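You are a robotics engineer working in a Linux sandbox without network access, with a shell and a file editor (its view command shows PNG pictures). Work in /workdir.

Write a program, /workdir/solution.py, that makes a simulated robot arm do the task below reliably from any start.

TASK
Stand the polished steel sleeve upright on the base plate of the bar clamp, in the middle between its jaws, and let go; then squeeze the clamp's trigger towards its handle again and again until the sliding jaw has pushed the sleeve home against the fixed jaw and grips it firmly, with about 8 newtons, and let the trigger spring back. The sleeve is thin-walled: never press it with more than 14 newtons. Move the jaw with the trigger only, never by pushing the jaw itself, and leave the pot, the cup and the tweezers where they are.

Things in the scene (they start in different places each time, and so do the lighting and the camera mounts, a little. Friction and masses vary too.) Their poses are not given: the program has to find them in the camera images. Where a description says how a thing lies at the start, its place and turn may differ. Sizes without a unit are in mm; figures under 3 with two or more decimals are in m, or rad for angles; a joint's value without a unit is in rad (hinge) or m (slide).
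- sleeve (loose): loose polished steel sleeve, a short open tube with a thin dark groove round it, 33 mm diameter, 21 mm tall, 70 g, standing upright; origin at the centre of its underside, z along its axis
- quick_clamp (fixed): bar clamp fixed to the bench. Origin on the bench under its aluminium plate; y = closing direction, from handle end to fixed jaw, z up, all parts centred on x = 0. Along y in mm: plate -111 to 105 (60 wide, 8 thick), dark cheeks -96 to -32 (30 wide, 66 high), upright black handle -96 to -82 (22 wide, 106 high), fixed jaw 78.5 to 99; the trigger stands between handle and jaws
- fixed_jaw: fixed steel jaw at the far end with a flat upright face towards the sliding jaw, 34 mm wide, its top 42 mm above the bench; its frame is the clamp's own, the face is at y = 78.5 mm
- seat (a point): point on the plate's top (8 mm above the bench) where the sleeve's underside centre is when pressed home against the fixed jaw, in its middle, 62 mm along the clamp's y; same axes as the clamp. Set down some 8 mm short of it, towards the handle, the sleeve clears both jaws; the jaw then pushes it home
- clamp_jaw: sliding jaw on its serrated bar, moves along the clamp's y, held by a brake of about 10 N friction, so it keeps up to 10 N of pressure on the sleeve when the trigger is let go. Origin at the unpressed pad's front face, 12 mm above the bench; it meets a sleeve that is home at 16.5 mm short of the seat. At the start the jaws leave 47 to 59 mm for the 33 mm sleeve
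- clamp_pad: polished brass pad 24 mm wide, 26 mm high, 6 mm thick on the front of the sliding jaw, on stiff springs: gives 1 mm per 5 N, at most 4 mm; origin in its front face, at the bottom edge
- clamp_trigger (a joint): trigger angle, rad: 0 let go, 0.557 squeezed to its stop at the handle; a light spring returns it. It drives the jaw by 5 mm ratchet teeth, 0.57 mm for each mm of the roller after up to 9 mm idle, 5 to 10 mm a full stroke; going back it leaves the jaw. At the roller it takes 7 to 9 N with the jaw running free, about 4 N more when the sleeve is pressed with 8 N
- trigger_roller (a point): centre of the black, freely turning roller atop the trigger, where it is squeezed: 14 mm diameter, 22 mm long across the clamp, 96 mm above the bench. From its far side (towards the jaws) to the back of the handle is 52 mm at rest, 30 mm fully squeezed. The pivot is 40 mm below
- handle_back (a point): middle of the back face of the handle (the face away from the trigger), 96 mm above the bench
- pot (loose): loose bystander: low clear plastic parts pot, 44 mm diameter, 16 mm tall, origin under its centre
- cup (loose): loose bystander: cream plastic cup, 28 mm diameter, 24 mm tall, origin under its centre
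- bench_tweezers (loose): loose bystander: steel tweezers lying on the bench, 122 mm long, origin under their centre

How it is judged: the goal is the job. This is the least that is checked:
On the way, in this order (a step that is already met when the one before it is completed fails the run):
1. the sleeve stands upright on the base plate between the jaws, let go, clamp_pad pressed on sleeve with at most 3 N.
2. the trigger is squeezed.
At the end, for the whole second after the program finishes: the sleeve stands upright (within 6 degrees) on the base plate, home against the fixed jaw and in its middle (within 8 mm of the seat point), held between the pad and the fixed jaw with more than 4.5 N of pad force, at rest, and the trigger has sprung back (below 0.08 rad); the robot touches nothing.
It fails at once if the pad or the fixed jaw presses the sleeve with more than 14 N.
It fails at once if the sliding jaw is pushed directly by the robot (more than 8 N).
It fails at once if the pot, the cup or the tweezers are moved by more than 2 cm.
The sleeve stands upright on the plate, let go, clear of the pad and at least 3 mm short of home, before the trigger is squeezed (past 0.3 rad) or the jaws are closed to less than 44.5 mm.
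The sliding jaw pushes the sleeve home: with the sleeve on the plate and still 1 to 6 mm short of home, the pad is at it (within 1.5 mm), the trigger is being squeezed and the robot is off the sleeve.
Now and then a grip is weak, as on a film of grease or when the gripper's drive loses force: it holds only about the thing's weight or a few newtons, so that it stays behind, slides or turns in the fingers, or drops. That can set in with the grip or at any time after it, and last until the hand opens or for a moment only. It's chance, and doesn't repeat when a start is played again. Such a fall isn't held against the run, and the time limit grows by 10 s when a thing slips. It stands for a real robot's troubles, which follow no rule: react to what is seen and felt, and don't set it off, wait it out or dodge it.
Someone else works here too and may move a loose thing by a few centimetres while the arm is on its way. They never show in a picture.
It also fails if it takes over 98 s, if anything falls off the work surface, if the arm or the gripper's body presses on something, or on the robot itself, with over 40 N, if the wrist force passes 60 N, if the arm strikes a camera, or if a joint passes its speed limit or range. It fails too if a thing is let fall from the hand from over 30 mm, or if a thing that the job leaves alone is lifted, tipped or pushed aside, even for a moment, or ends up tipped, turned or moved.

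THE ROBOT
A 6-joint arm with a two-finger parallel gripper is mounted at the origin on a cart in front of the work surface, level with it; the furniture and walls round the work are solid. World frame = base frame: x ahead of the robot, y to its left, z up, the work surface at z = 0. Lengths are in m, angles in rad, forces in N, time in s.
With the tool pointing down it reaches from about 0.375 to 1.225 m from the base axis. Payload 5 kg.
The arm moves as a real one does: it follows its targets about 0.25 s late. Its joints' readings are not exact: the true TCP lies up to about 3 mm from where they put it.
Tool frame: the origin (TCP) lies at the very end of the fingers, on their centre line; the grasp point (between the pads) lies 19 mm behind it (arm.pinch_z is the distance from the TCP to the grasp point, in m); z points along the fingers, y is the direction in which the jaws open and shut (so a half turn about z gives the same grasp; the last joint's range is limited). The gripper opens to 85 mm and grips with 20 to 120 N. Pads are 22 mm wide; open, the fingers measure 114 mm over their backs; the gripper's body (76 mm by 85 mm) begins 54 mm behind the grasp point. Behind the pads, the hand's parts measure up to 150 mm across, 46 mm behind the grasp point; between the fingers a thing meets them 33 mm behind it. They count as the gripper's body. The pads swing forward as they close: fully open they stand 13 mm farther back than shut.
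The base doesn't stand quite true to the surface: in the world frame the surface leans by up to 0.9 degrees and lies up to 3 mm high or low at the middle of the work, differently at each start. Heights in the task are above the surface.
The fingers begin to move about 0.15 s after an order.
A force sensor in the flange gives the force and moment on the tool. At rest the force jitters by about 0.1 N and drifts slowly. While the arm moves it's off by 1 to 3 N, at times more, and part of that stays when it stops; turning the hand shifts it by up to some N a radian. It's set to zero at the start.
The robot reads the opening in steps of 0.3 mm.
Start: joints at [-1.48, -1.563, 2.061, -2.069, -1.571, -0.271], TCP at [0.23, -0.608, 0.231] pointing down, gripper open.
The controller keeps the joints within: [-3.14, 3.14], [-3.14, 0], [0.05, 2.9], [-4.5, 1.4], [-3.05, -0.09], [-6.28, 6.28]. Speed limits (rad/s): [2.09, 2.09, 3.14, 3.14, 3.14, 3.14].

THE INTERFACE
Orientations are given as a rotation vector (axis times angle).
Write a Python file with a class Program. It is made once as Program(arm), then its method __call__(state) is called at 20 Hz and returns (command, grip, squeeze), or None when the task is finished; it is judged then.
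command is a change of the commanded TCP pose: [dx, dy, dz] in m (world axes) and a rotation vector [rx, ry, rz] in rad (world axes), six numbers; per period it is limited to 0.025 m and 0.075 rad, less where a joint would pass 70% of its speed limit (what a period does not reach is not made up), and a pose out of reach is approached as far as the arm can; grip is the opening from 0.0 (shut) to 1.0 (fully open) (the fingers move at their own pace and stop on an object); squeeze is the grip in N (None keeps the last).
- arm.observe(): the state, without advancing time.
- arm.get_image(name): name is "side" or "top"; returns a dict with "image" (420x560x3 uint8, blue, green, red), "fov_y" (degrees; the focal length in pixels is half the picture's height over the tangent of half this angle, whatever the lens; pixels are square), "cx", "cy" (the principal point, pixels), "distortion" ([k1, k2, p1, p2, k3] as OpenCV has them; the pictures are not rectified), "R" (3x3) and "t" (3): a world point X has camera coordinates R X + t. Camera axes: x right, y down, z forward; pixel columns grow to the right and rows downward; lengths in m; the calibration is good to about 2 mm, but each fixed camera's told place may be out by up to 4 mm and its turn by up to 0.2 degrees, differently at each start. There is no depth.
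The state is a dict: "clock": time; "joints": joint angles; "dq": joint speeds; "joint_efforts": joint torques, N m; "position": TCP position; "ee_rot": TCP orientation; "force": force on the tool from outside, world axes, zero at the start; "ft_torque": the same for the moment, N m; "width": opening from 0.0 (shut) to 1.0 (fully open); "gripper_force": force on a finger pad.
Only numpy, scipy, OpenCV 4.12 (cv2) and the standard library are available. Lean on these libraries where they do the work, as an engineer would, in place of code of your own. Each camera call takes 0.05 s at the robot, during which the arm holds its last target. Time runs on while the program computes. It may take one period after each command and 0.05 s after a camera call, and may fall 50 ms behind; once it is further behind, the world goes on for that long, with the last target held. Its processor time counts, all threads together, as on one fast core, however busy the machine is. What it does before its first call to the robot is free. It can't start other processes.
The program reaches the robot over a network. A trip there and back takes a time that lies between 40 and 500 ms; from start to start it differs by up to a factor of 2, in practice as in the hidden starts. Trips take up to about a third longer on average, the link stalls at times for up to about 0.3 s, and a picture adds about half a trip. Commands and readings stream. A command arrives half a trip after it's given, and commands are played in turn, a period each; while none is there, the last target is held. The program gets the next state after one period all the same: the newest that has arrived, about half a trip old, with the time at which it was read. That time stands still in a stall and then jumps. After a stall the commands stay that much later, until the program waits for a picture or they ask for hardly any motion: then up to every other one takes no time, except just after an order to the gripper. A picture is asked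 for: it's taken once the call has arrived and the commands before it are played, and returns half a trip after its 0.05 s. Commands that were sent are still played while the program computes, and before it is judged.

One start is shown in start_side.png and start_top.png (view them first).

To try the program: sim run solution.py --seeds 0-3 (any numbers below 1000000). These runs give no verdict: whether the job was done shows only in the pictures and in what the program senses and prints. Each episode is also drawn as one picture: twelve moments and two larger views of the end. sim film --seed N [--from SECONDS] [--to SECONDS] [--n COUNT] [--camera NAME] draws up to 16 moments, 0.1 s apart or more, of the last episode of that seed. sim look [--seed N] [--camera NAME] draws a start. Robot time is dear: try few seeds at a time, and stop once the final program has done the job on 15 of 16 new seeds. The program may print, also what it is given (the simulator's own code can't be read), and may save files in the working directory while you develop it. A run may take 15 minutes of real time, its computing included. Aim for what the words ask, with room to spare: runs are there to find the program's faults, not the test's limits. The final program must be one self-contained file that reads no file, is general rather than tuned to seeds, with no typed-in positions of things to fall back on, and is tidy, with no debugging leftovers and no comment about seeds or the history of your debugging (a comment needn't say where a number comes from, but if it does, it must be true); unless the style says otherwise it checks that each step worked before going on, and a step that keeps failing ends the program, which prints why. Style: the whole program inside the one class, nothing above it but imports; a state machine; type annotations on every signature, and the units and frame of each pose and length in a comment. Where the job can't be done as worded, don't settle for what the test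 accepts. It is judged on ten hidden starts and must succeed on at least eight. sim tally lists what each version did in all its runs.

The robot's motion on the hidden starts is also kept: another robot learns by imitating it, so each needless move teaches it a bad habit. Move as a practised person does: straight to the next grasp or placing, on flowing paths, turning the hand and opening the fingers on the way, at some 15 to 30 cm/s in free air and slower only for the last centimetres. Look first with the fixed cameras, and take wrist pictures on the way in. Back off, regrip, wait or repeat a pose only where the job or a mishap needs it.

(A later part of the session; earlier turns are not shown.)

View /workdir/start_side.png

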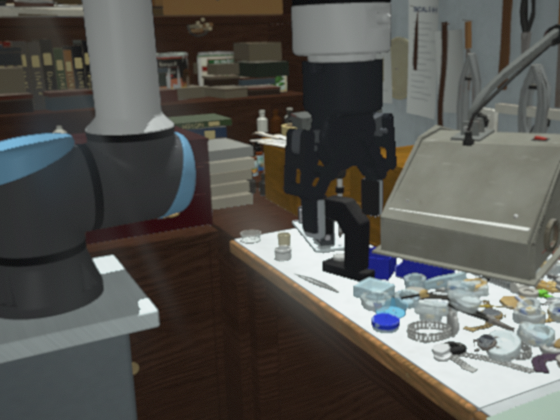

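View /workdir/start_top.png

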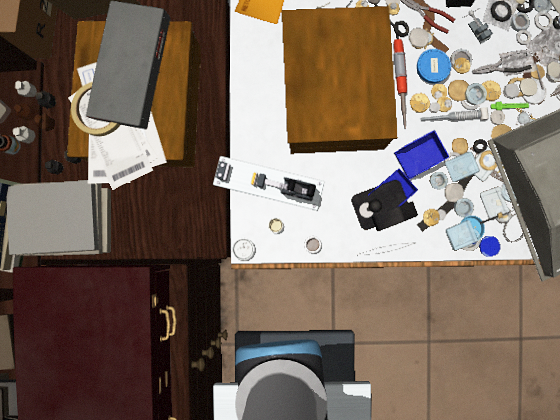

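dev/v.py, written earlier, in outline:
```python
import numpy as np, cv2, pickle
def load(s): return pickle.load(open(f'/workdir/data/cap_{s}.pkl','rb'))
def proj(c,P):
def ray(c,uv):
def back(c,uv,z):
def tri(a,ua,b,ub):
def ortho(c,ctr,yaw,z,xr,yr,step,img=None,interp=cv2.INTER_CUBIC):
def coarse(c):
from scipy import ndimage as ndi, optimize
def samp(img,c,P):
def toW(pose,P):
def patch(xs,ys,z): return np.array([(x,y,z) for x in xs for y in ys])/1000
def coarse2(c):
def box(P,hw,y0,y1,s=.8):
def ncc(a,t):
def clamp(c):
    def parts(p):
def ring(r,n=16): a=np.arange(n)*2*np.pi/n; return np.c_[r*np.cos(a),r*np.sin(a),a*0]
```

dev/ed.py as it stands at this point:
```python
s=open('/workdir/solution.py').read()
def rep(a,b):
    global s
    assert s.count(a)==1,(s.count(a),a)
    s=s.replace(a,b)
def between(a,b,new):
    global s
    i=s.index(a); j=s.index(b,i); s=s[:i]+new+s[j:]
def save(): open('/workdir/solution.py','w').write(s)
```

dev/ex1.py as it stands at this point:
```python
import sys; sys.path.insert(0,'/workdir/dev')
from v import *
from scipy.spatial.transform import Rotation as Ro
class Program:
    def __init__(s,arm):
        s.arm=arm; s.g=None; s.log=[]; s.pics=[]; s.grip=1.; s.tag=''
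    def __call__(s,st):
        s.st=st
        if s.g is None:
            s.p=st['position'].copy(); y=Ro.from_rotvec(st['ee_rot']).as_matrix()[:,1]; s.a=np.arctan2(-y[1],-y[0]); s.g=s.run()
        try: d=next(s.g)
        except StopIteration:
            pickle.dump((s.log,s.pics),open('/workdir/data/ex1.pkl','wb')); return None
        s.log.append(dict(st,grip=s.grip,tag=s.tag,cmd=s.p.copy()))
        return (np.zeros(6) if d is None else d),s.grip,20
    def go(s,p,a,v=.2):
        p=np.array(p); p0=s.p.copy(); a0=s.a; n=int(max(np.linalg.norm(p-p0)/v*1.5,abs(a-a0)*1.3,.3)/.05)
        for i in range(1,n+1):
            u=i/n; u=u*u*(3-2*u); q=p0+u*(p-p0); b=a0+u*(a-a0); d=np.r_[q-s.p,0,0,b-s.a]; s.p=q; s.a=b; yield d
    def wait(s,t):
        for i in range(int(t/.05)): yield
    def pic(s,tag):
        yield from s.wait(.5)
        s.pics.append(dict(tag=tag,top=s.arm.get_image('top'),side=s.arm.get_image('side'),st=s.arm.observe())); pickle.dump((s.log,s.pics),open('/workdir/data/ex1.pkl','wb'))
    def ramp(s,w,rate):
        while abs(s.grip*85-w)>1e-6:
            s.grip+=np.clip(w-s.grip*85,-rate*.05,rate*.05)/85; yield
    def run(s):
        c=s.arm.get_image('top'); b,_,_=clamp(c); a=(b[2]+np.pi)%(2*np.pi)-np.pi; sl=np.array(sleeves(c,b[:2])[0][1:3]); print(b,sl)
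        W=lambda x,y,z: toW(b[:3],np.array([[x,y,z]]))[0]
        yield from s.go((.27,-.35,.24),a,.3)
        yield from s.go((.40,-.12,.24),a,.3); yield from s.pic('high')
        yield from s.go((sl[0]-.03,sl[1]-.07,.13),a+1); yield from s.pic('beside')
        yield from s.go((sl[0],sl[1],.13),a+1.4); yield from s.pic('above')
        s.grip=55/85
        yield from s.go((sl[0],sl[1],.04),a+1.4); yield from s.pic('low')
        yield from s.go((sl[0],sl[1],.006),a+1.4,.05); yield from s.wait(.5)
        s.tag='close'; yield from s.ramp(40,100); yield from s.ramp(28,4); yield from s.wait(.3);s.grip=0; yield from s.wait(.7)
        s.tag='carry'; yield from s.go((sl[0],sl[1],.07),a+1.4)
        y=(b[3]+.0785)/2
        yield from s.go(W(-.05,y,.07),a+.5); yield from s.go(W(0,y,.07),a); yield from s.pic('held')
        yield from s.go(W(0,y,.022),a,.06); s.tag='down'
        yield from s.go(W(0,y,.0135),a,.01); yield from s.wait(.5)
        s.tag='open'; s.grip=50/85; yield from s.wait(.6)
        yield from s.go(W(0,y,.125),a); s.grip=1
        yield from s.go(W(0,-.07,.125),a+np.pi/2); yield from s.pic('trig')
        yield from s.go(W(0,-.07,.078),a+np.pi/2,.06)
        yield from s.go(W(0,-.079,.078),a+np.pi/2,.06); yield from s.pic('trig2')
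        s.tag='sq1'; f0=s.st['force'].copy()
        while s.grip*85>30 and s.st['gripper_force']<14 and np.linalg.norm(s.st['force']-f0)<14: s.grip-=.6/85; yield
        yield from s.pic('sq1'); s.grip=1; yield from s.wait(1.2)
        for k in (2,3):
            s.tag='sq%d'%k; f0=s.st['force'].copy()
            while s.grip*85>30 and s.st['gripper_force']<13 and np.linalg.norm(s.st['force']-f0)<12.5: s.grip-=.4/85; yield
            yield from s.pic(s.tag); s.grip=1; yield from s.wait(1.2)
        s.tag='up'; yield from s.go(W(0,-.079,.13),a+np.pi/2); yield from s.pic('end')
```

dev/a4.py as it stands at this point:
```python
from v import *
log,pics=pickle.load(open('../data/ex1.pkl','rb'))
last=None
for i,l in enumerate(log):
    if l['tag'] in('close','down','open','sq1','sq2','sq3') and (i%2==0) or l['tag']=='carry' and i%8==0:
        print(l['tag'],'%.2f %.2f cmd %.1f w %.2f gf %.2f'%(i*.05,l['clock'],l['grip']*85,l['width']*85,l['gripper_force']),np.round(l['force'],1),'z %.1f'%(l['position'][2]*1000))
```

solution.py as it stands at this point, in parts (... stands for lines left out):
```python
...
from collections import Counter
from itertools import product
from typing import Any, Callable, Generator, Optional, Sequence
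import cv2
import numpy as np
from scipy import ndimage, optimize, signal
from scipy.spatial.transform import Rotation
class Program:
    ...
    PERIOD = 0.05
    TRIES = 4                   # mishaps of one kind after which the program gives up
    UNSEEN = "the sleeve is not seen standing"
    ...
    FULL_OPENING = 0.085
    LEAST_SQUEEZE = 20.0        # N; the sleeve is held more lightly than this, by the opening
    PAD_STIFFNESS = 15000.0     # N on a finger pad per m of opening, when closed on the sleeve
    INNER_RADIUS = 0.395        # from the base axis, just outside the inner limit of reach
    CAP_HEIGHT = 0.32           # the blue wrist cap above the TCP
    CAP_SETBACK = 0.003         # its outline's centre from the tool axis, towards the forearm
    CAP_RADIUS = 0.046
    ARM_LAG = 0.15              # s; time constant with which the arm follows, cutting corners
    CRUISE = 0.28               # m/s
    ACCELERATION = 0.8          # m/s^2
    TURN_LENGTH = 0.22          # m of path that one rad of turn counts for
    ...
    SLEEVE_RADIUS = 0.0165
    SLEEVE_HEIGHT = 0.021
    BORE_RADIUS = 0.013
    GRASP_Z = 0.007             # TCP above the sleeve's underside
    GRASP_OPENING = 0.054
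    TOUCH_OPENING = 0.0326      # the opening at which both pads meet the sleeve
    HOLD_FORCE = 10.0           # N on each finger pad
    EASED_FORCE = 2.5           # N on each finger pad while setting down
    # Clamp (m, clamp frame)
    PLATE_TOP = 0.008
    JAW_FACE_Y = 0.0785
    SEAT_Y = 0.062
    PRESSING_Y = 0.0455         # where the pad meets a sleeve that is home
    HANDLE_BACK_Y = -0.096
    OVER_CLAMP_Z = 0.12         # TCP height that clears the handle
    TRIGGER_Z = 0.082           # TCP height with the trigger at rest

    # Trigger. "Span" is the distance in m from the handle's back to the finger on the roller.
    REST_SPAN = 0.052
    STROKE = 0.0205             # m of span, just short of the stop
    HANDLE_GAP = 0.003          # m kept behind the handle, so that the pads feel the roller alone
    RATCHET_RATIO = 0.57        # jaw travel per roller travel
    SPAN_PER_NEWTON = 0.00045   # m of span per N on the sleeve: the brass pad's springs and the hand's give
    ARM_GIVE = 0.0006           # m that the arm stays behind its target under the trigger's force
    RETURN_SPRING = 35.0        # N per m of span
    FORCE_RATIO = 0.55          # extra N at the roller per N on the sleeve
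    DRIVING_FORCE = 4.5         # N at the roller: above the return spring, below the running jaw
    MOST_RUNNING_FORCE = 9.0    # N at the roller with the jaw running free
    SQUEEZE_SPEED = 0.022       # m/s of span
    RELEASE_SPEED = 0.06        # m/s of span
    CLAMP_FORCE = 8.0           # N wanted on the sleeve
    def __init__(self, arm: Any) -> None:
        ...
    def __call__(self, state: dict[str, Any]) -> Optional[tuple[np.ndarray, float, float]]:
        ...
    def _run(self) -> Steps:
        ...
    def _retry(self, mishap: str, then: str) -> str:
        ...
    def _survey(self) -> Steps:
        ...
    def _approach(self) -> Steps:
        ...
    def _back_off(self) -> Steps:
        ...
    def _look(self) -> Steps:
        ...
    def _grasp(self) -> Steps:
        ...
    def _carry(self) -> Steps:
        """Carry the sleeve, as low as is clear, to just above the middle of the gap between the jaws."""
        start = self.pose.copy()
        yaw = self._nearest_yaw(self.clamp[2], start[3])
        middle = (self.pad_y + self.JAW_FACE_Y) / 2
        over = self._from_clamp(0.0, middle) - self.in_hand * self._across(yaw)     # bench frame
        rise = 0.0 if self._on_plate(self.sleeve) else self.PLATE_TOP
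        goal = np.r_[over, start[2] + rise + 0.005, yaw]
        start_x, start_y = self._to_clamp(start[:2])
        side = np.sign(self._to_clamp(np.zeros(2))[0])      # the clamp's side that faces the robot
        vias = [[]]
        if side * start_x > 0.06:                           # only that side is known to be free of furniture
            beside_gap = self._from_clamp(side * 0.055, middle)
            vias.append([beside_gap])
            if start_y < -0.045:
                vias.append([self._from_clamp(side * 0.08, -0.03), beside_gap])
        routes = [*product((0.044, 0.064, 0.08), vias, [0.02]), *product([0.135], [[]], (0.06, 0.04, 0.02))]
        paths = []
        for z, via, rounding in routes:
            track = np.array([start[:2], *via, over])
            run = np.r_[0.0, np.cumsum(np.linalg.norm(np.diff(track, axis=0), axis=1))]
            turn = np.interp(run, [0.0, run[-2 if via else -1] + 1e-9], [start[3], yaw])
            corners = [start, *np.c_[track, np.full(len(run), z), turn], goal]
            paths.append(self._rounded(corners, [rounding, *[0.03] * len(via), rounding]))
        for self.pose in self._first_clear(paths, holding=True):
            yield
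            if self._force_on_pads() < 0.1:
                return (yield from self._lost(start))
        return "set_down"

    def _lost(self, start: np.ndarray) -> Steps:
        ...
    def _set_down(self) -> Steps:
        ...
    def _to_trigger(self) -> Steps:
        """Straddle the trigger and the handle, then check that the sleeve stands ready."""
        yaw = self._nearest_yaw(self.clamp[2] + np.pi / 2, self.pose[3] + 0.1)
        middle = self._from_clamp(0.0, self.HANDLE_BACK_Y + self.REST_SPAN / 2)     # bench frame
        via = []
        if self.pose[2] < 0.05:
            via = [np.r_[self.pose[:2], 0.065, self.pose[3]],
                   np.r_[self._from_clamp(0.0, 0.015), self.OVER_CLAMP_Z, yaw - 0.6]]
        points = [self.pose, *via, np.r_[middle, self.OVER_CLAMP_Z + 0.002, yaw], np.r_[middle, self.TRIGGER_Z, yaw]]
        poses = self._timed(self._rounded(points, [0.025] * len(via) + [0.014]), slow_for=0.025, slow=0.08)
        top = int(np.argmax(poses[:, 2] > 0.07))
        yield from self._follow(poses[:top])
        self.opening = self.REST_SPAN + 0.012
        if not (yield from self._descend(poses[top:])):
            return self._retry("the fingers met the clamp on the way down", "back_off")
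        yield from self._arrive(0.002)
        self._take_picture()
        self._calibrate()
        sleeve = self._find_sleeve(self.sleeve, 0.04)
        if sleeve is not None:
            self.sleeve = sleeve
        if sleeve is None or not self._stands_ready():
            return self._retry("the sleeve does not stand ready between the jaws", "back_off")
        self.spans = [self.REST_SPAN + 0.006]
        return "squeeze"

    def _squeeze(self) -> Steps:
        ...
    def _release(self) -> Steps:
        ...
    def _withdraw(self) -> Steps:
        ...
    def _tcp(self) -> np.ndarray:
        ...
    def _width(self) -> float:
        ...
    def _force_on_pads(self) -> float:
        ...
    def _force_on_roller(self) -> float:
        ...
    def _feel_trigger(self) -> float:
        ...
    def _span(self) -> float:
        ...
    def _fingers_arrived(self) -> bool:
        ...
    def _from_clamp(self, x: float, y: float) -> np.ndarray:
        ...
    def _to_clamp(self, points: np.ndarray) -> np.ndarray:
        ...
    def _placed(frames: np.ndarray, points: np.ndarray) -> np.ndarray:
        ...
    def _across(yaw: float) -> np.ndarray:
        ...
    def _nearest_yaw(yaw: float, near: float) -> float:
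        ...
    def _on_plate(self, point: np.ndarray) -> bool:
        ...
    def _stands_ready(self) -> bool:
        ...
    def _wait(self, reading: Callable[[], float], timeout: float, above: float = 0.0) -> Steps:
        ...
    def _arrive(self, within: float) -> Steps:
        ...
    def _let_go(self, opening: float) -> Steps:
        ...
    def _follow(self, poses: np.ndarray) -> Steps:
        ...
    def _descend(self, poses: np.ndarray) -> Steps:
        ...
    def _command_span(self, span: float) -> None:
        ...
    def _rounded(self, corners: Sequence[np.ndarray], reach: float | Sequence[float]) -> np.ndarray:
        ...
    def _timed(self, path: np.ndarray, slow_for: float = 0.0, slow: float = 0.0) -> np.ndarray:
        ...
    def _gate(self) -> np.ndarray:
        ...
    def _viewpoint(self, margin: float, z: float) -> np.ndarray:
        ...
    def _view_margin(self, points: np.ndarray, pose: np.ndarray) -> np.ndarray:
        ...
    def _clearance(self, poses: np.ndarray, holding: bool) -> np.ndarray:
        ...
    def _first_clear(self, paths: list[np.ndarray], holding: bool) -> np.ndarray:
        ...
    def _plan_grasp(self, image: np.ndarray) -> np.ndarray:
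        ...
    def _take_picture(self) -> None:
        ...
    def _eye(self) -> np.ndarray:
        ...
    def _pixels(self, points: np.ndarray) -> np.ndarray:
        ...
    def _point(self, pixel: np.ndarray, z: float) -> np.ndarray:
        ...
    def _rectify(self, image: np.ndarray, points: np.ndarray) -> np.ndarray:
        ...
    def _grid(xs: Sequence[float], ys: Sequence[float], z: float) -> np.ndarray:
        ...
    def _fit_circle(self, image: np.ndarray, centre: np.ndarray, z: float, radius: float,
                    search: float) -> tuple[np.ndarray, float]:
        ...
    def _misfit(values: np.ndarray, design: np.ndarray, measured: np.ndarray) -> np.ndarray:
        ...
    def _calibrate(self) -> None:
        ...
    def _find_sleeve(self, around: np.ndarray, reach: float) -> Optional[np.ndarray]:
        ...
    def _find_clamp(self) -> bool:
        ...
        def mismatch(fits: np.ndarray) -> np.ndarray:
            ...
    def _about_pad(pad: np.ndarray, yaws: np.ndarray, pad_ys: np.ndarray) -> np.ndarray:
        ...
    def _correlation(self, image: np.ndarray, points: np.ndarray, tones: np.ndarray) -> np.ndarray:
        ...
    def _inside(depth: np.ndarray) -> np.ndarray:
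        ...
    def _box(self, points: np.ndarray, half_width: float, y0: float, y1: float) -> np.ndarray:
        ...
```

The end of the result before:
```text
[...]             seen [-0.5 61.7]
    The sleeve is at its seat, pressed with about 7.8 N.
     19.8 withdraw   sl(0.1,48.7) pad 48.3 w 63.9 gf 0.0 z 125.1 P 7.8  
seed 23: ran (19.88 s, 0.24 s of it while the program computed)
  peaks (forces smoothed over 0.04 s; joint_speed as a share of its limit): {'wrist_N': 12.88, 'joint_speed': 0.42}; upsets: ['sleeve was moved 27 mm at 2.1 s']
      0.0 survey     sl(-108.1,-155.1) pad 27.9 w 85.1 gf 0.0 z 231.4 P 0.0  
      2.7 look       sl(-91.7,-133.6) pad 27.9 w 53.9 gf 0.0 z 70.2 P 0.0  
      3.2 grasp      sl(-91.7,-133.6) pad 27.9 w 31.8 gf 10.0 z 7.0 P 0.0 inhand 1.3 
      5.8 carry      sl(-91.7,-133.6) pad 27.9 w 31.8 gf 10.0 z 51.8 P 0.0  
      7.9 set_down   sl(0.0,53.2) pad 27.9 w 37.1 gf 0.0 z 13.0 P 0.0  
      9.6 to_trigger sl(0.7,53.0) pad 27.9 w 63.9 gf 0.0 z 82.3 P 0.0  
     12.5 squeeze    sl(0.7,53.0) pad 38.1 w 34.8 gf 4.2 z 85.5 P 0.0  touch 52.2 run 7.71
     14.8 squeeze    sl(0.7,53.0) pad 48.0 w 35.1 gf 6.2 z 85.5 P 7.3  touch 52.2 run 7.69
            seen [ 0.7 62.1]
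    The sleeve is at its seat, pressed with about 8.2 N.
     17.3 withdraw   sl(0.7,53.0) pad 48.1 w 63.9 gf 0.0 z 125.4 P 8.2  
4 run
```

```bash
cd /workdir; sim film --seed 7 --from 7.0 --to 7.67 --n 4 --camera side; sim film --seed 7 --from 7.0 --to 7.67 --n 4 --camera top; cd dev; python3 - <<'E'
from v import *
D=[load(s) for s in range(24)]
R=[]
for z in (.0,.1,.2):
    m=np.mean([ortho(d['top'],(0,0),0,z,(.3,.66),(.1,.46),.0006) for d in D],0); m=(255*(m/255)**.5).astype('u1')
    for k in np.arange(.35,.66,.05): cv2.line(m,(0,int((k-.3)/.0006)),(600,int((k-.3)/.0006)),(0,160,0)); cv2.putText(m,'%.2f'%k,(0,int((k-.3)/.0006)),0,.5,(0,0,255))
    for k in np.arange(.15,.46,.05): cv2.line(m,(int((k-.1)/.0006),0),(int((k-.1)/.0006),600),(0,160,0)); cv2.putText(m,'%.2f'%k,(int((k-.1)/.0006),15),0,.5,(0,0,255))
    R.append(m[:600,:600])
cv2.imwrite('../z.png',np.hstack(R))
E
cd ..; cp $(ls -t pics/part_*_7.png | sed -n 2p) z2.png;  cp $(ls -t pics/part_*_7.png | sed -n 1p) z3.png
```

View /workdir/z.png

View /workdir/z2.png

View /workdir/z3.png

```text
picture: /workdir/pics/part_0_7.png
picture: /workdir/pics/part_1_7.png
```

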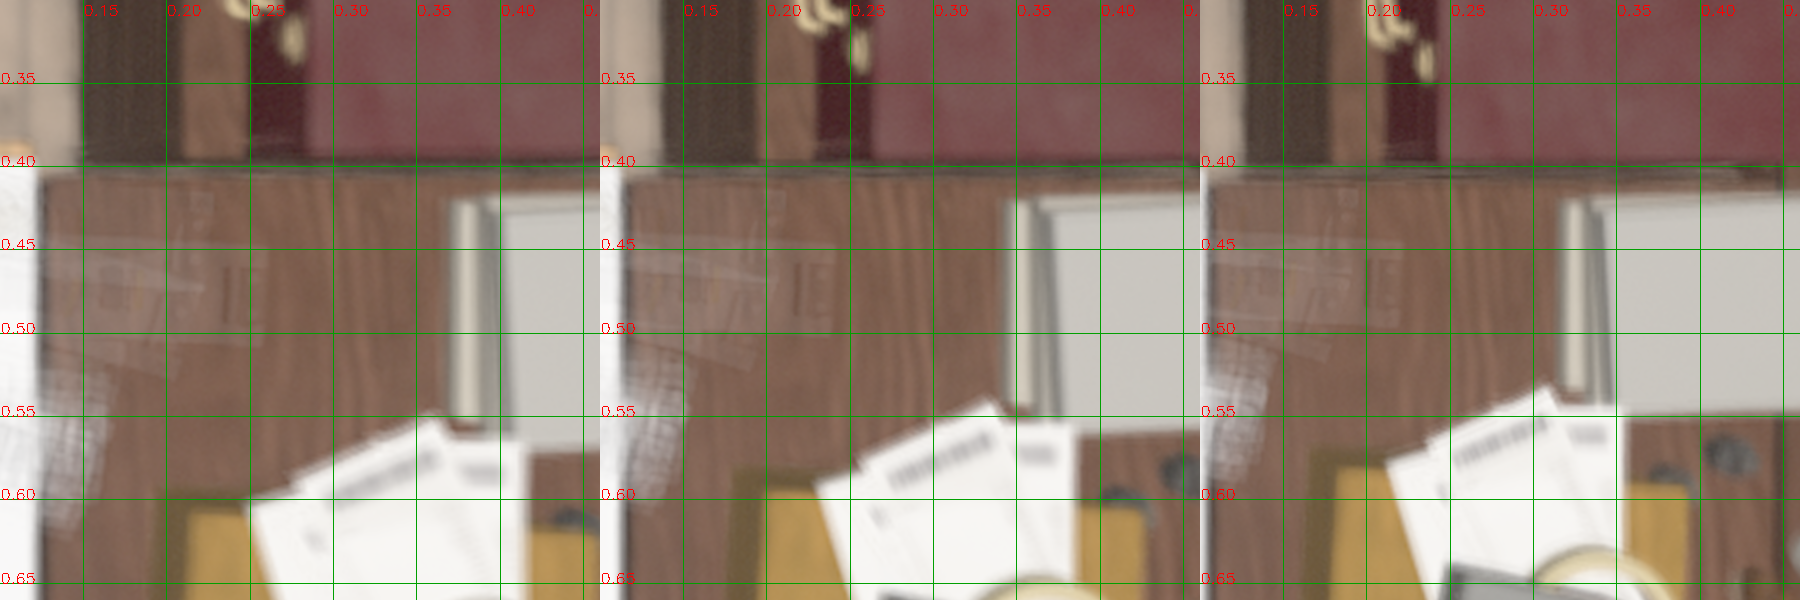

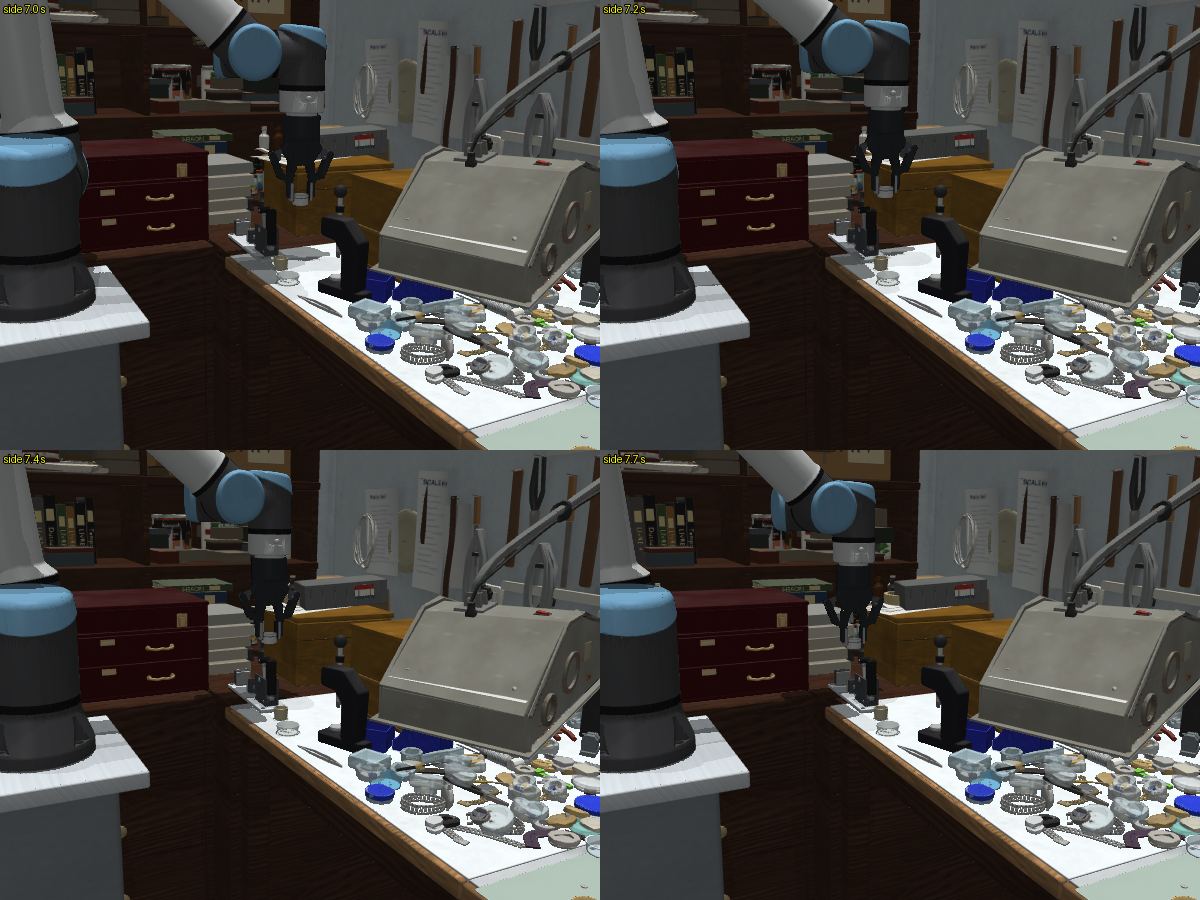

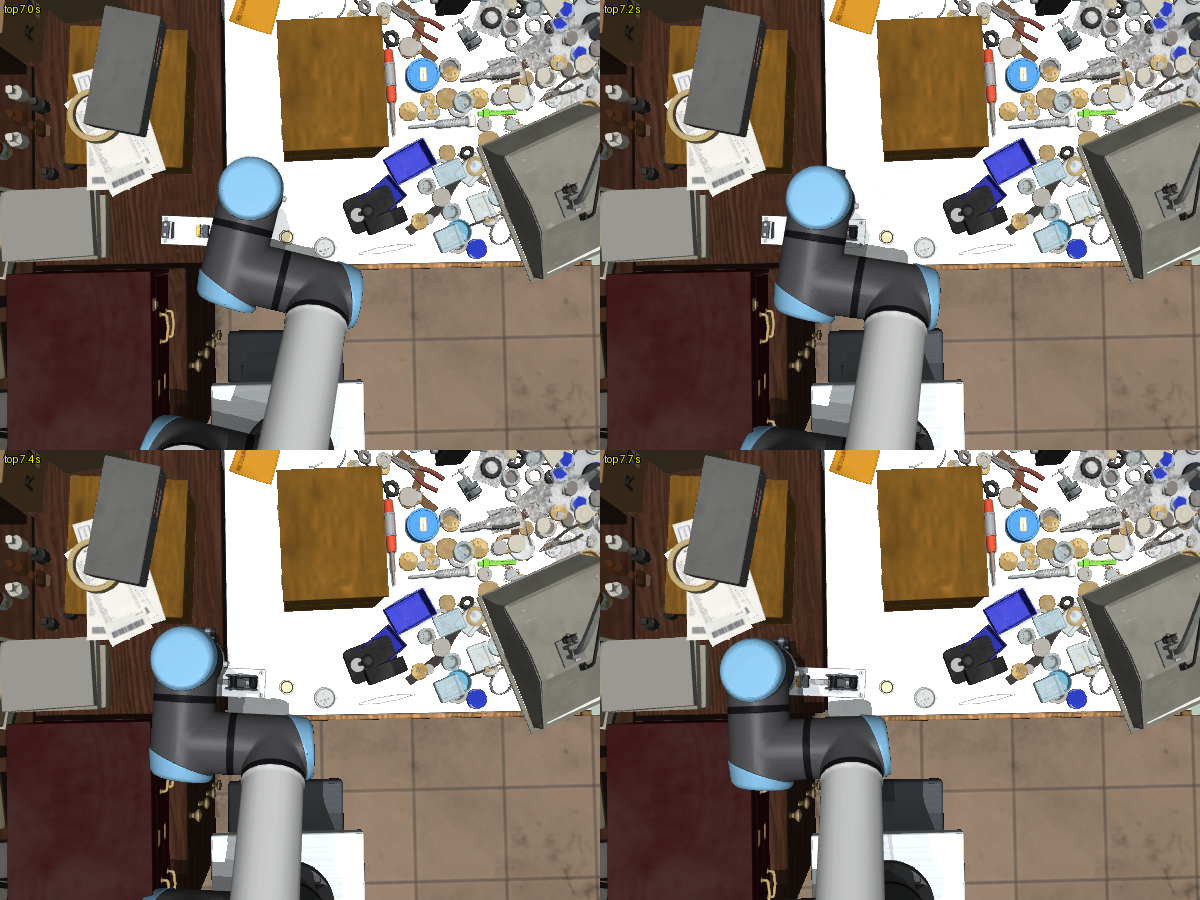

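```bash
cd /workdir/dev; python3 - <<'E'
s=open('ex1.py').read()
s=s[:s.index("    def run(s):")]+'''    def probe(s,d,lim,tag):
        yield from s.wait(.9); f0=s.st['force'].copy(); p0=s.p.copy(); d=np.array(d,float); e0=s.st['position']-s.p
        while (s.p-p0)@d<lim and np.linalg.norm(s.st['force']-f0)<3.5:
            k=np.clip(.0018-(s.p-(s.st['position']-e0))@d,0,.0003); s.p=s.p+k*d; yield np.r_[k*d,0,0,0]
        print(tag,np.round(s.st['position'],4),np.round(s.st['force']-f0,1),round(s.st['clock'],1))
        s.p=s.p-.003*d; yield np.r_[-.003*d,0,0,0]
    def run(s):
        s.grip=32/85
        yield from s.go((.38,-.11,.16),0,.3)
        yield from s.go((.457,.13,.135),0,.3)
        yield from s.go((.457,.16,.06),0)
        yield from s.go((.457,.20,.06),0)
        yield from s.probe((1,0,0),.04,'x at z60')
        x=s.p[0]
        yield from s.go((.457,.20,.06),0)
        yield from s.go((.457,.155,.06),0)
        yield from s.go((.492,.155,.06),0)
        yield from s.probe((0,1,0),.035,'y at z60')
'''
open('ex2.py','w').write(s.replace('ex1.pkl','ex2.pkl'))
E
cd ..; sim run dev/ex2.py --seeds 7
```

```text
seed 7: ran (20.32 s)
  peaks (forces smoothed over 0.04 s; joint_speed as a share of its limit): {'wrist_N': 7.27, 'joint_speed': 0.35}
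  printed:
    x at z60 [0.4849 0.2    0.0598] [-4.9 -0.6  0.9] 11.2
    y at z60 [0.4918 0.1806 0.0599] [-2.5 -2.8 -0.2] 18.9
seed 7 drawn, picture: /workdir/pics/film_53_7.png
1 run
```

```bash
cd /workdir/dev; cat > a8.py <<'E'
import sys; sys.path.insert(0,'/workdir')
from v import *
import solution
from scipy.signal import lfilter
np.set_printoptions(suppress=True,linewidth=200,precision=4)
log,pics=pickle.load(open('../data/log_7.pkl','rb'))
P=solution.Program(None); P.clamp=pics[-1][5]; P.pad_y=log[-1]['pad']; P.pose=log[-1]['pose'].copy(); P.sleeve=P.pose[:2].copy(); P.state=dict(gripper_force=9.)
s=P.pose.copy(); path=np.array([P.pose.copy() for _ in P._carry()]); f=s+lfilter([.28],[1,-.72],path-s,axis=0)
t=log[-1]['clock']+.05*(np.arange(len(f))+6)
for a,b in zip(t,f):
    if 7.3<a<7.9: print('%.2f'%a,b)
log,pics=pickle.load(open('../data/ex1.pkl','rb'))
D=[load(k) for k in (0,2,7,14)]
ims=[]
for d in D[:2]:
    a=cv2.resize(d['side']['image'][110:250,200:320],None,fx=6,fy=6,interpolation=cv2.INTER_CUBIC); a=(255*(a/255)**.6).astype('u1')
    for z in (0,.05,.1,.12,.14,.16,.18,.2):
        p=back(d['top'],proj(d['top'],[.542,.335,.1]),z); u=(proj(d['side'],p)-[200,110]+.5)*6; cv2.circle(a,tuple(np.int32(u)),3,(0,0,255),-1); cv2.putText(a,'%.2f'%z,tuple(np.int32(u-[50,0])),0,.5,(0,255,0))
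    ims.append(a)
cv2.imwrite('../z.png',np.hstack(ims))
E
python3 a8.py
```

View /workdir/z.png

```text
7.33 [ 0.502   0.1095  0.1333 -3.2815]
7.38 [ 0.4983  0.1221  0.1337 -3.2704]
7.42 [ 0.4947  0.1347  0.1336 -3.2593]
7.47 [ 0.4912  0.1466  0.1326 -3.2488]
7.53 [ 0.4881  0.1575  0.1306 -3.2392]
7.58 [ 0.4852  0.1673  0.1275 -3.2305]
7.62 [ 0.4827  0.1759  0.1232 -3.223 ]
7.67 [ 0.4806  0.1832  0.1177 -3.2166]
7.72 [ 0.4789  0.1892  0.1108 -3.2113]
7.78 [ 0.4775  0.1938  0.1022 -3.2072]
7.83 [ 0.4766  0.1972  0.0926 -3.2042]
7.88 [ 0.4759  0.1996  0.0828 -3.2021]
```

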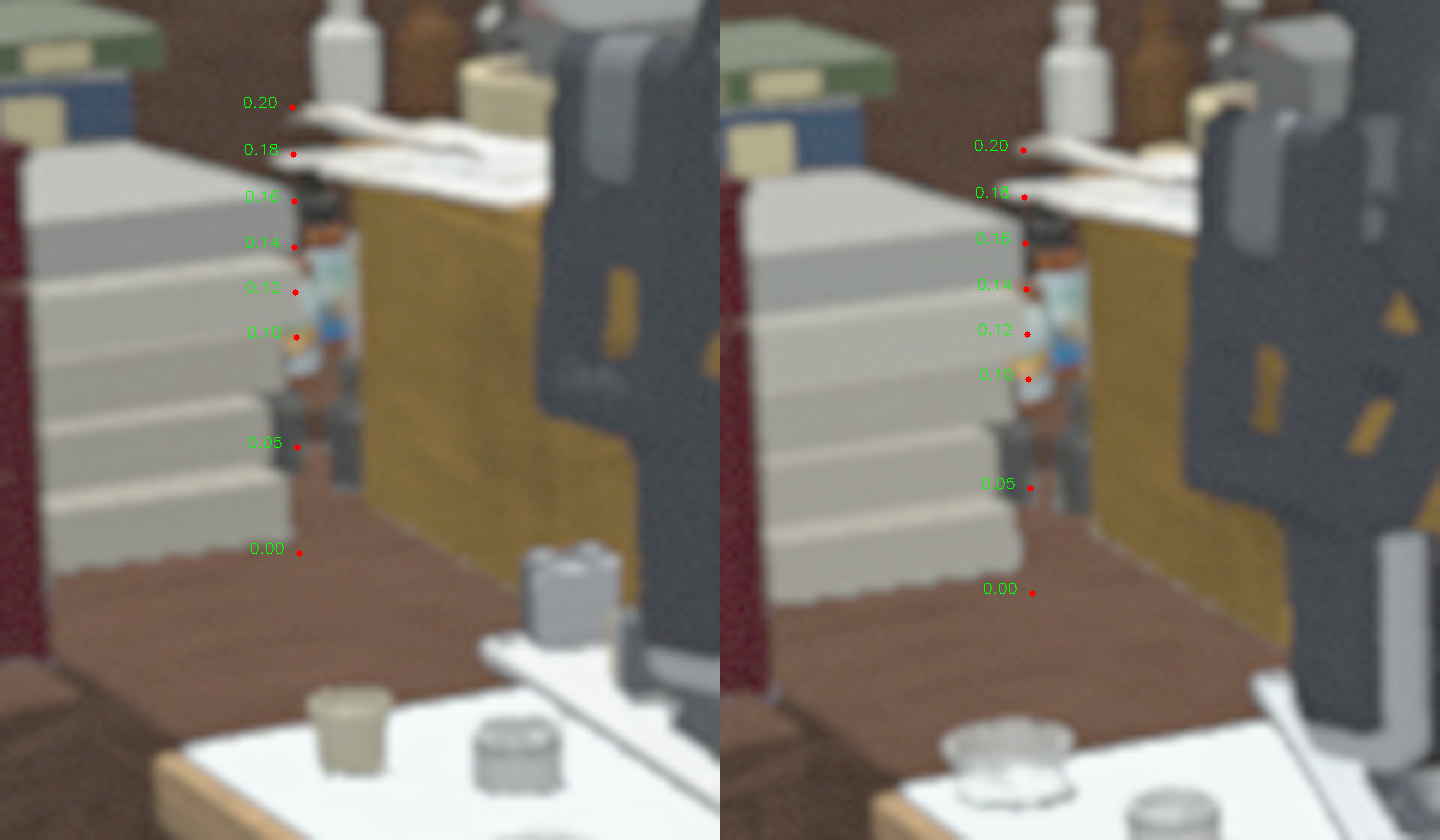

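```bash
cd /workdir/dev; python3 - <<'E'
from ed import *
between("        routes = [*product(","        for self.pose in self._first_clear(paths, holding=True)",'''        paths = []
        for z, via in product((0.044, 0.064, 0.08), vias):
            track = np.array([start[:2], *via, over])
            run = np.r_[0.0, np.cumsum(np.linalg.norm(np.diff(track, axis=0), axis=1))]
            turn = np.interp(run, [0.0, run[-2 if via else -1] + 1e-9], [start[3], yaw])
            corners = [start, *np.c_[track, np.full(len(run), z), turn], goal]
            paths.append(self._rounded(corners, [0.02, *[0.03] * len(via), 0.02]))
        for rounding in (0.06, 0.02):                       # over the handle, and down again right behind it
            corners = [start, np.r_[start[:2], 0.132, start[3]], np.r_[self._from_clamp(0.0, -0.018), 0.132, yaw],
                       np.r_[self._from_clamp(0.0, 0.0), self.OVER_JAWS_Z, yaw], np.r_[over, self.OVER_JAWS_Z, yaw], goal]
            paths.append(self._rounded(corners, [rounding, 0.015, 0.02, 0.012]))
''')
rep("    TRIGGER_Z =","    OVER_JAWS_Z = 0.064         # TCP height that clears the jaws, yet stays under what overhangs the bench\n    TRIGGER_Z =")
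between("            via = [np.r_[self.pose[:2], 0.065, self.pose[3]],","        points = [self.pose, *via",'''            via = [np.r_[self.pose[:2], 0.042, self.pose[3]], np.r_[self.pose[:2], self.OVER_JAWS_Z, yaw - 0.25],
                   np.r_[self._from_clamp(0.0, 0.02), self.OVER_CLAMP_Z + 0.002, yaw]]
''')
rep("top = int(np.argmax(poses[:, 2] > 0.07))","top = int(np.argmax(poses[:, 2] > 0.09))")
save()
E
cat > furn.py <<'E'
import sys,glob; sys.path.insert(0,'/workdir')
from v import *
import solution
from scipy.signal import lfilter
np.set_printoptions(suppress=True,linewidth=200,precision=3)
B={'slab':(.527,.8,.192,.4,.16,.21),'box1':(.617,.9,-.2,.003,0,.168),'box2':(.58,.9,.185,.4,0,.17),'chest':(0,.40,.24,.6,0,.19),'rod':(.489,.511,-.164,-.142,0,.195),'head':(.455,.53,-.25,-.155,0,.135),'lamp':(.36,.7,-.7,-.45,.14,.2)}
def cloud(w):
    k=.064+.13*w; pts=[]
    for z,L,T in((.003,w/2+.015,.011),(.035,w/2+.015,.011),(.05,w/2+.028,.017),(.065,k-.004*(w<.04),.015),(.08,k,.015),(.093,k-.005,.015)):
        pts+=[(x,y,z) for x in np.linspace(-L,L,9) for y in(-T,T)]
    pts+=[(.045*np.cos(a),.045*np.sin(a),z) for a in np.linspace(0,6.28,24) for z in np.arange(.1,.26,.02)]
    return np.array(pts)
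def clr(P,s,path,w):
    path=np.array(list(path)+[path[-1]]*10); f=s+lfilter([.28],[1,-.72],path-s,axis=0)
    X=P._placed(f[:,[0,1,3]],cloud(w)).copy(); X[...,2]+=f[:,2:3]
    d={n:np.linalg.norm(np.maximum(0,np.maximum(np.array(b[::2])-X,X-np.array(b[1::2]))),axis=-1).min() for n,b in B.items()}
    n=min(d,key=d.get); return '%-5s %3.0f clamp %3.0f z%3.0f %.1fs |'%(n,d[n]*1e3,1e3*min(.099,P._clearance(f,w<.04).min()),1e3*f[:,2].max(),len(f)*.05-.5)
class Arm:
    def __init__(s,c): s.c=c; s.st=dict(clock=0,position=np.array([.23,-.608,.231]),ee_rot=np.array([2.58485716,-1.78544595,0]),force=np.zeros(3),width=1.,gripper_force=9.)
    def get_image(s,n): return dict(s.c)
    def observe(s): return s.st
def rec(P,g,stop):
    o=[]
    for _ in g:
        o.append(P.pose.copy())
        if stop(P): break
    return o
for s in [int(a) for a in sys.argv[1:]] or range(24):
    a=Arm(load(s)['top']); P=solution.Program(a); P(a.st); out=[]
    P.pose=P.home.copy()
    for st,w,stop in((P._approach,.054,lambda P:0),(P._grasp,.054,lambda P:P.pose[2]<P.grasp_pose[2]+1e-6),(P._carry,.032,lambda P:0),(P._to_trigger,.056,lambda P:abs(P.pose[2]-P.TRIGGER_Z)<1e-6)):
        if st==P._to_trigger: P.pose=P.pose-[0,0,.006,0]
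        s0=P.pose.copy(); r=rec(P,st(),stop)
        if st==P._to_trigger: out.append(clr(P,s0,r,w)); k=np.argmax([p[2] for p in r]); out.append('way %.0f'%(1e3*P._clearance((s0+lfilter([.28],[1,-.72],np.array(r)-s0,axis=0))[:-8],False).min()))
        else: out.append(clr(P,s0,r,w))
    print('%2d'%s,*out)
E
python3 furn.py
```

```text
 0 lamp   42 clamp  73 z231 2.6s | rod    61 clamp  10 z 70 1.3s | box2   34 clamp   9 z 64 2.1s | box2   12 clamp -12 z120 2.6s | way 9
 1 lamp   37 clamp  45 z231 2.8s | chest  89 clamp  45 z 70 1.2s | slab   40 clamp   8 z 43 1.3s | box2   20 clamp -12 z120 2.7s | way 9
 2 head   21 clamp  93 z231 2.8s | head   29 clamp  16 z 70 1.2s | box2   47 clamp  11 z 80 2.2s | box2   31 clamp -12 z120 2.6s | way 11
 3 lamp   41 clamp  63 z231 2.5s | head   62 clamp  12 z 70 1.2s | box2   40 clamp   7 z 64 2.1s | box2   24 clamp -12 z120 2.7s | way 8
 4 lamp   41 clamp  49 z231 2.6s | rod    64 clamp  13 z 70 1.2s | box1   40 clamp   7 z 64 2.1s | rod    30 clamp -12 z120 2.7s | way 7
 5 head   16 clamp  99 z231 2.2s | head    2 clamp  57 z 70 1.2s | rod    25 clamp  10 z 64 2.2s | box2   19 clamp -12 z120 2.6s | way 12
 6 head   35 clamp  57 z231 2.7s | rod    88 clamp  23 z 70 1.2s | box2   45 clamp   8 z 63 1.6s | box2   26 clamp -12 z120 2.7s | way 9
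 7 rod    27 clamp  93 z231 2.7s | box1   16 clamp  14 z 70 1.2s | slab    0 clamp  -1 z131 2.7s | slab    6 clamp -12 z120 2.7s | way 8
 8 head   17 clamp  91 z231 2.7s | head   22 clamp  10 z 70 1.2s | box1   27 clamp   8 z 80 2.0s | box2   23 clamp -12 z120 2.6s | way 11
 9 head   36 clamp  55 z231 2.8s | slab   74 clamp  10 z 70 1.2s | box2   37 clamp  10 z 43 1.2s | box2   12 clamp -12 z120 2.6s | way 12
10 head   36 clamp  79 z231 2.6s | rod    71 clamp  40 z 70 1.2s | box1   40 clamp   9 z 63 1.6s | rod    22 clamp -12 z120 2.6s | way 9
11 lamp   39 clamp  36 z231 2.6s | head   81 clamp  12 z 70 1.2s | slab   30 clamp   6 z 64 2.0s | box2   10 clamp -12 z120 2.7s | way 7
12 head   31 clamp  44 z231 2.6s | rod    49 clamp  13 z 70 1.2s | box1   32 clamp   6 z 64 1.8s | rod    21 clamp -12 z120 2.7s | way 7
13 lamp   37 clamp  35 z231 2.7s | slab   89 clamp  31 z 70 1.2s | slab   32 clamp   6 z 63 1.6s | box2   16 clamp -12 z120 2.7s | way 7
14 head   23 clamp  99 z231 2.5s | rod    28 clamp  40 z 70 1.2s | slab   31 clamp   2 z132 2.8s | slab   27 clamp -12 z120 2.6s | way 9
15 lamp   41 clamp  73 z231 2.7s | slab   68 clamp  62 z 70 1.3s | box1   30 clamp   9 z 44 1.6s | rod    18 clamp -12 z120 2.6s | way 9
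16 head   34 clamp  75 z231 2.6s | rod    65 clamp  39 z 70 1.2s | box1   26 clamp  11 z 43 1.4s | head   18 clamp -12 z120 2.6s | way 12
17 head   39 clamp  62 z231 2.5s | head   59 clamp  10 z 70 1.2s | box1   51 clamp   7 z 64 1.9s | rod    29 clamp -12 z120 2.7s | way 8
18 lamp   42 clamp  65 z231 2.6s | rod    70 clamp  14 z 70 1.3s | box2   51 clamp   8 z 44 1.7s | box1   22 clamp -12 z120 2.6s | way 9
19 head   31 clamp  79 z231 2.8s | head   46 clamp  10 z 70 1.2s | slab   31 clamp  10 z 80 2.2s | slab   13 clamp -12 z120 2.6s | way 10
20 lamp   39 clamp  75 z231 2.7s | slab   85 clamp  35 z 70 1.2s | box1   36 clamp   8 z 63 1.6s | head   19 clamp -12 z120 2.7s | way 9
21 head   19 clamp  97 z231 2.6s | rod    20 clamp  19 z 70 1.2s | slab    6 clamp  -1 z131 2.7s | slab    0 clamp -12 z120 2.7s | way 7
22 lamp   37 clamp  57 z231 2.7s | slab   88 clamp  26 z 70 1.2s | box2   38 clamp  10 z 43 1.2s | box2   12 clamp -12 z120 2.6s | way 12
23 head   14 clamp  99 z231 2.3s | head    8 clamp  50 z 70 1.2s | rod    36 clamp   7 z 64 2.2s | box2   20 clamp -12 z120 2.7s | way 8
```

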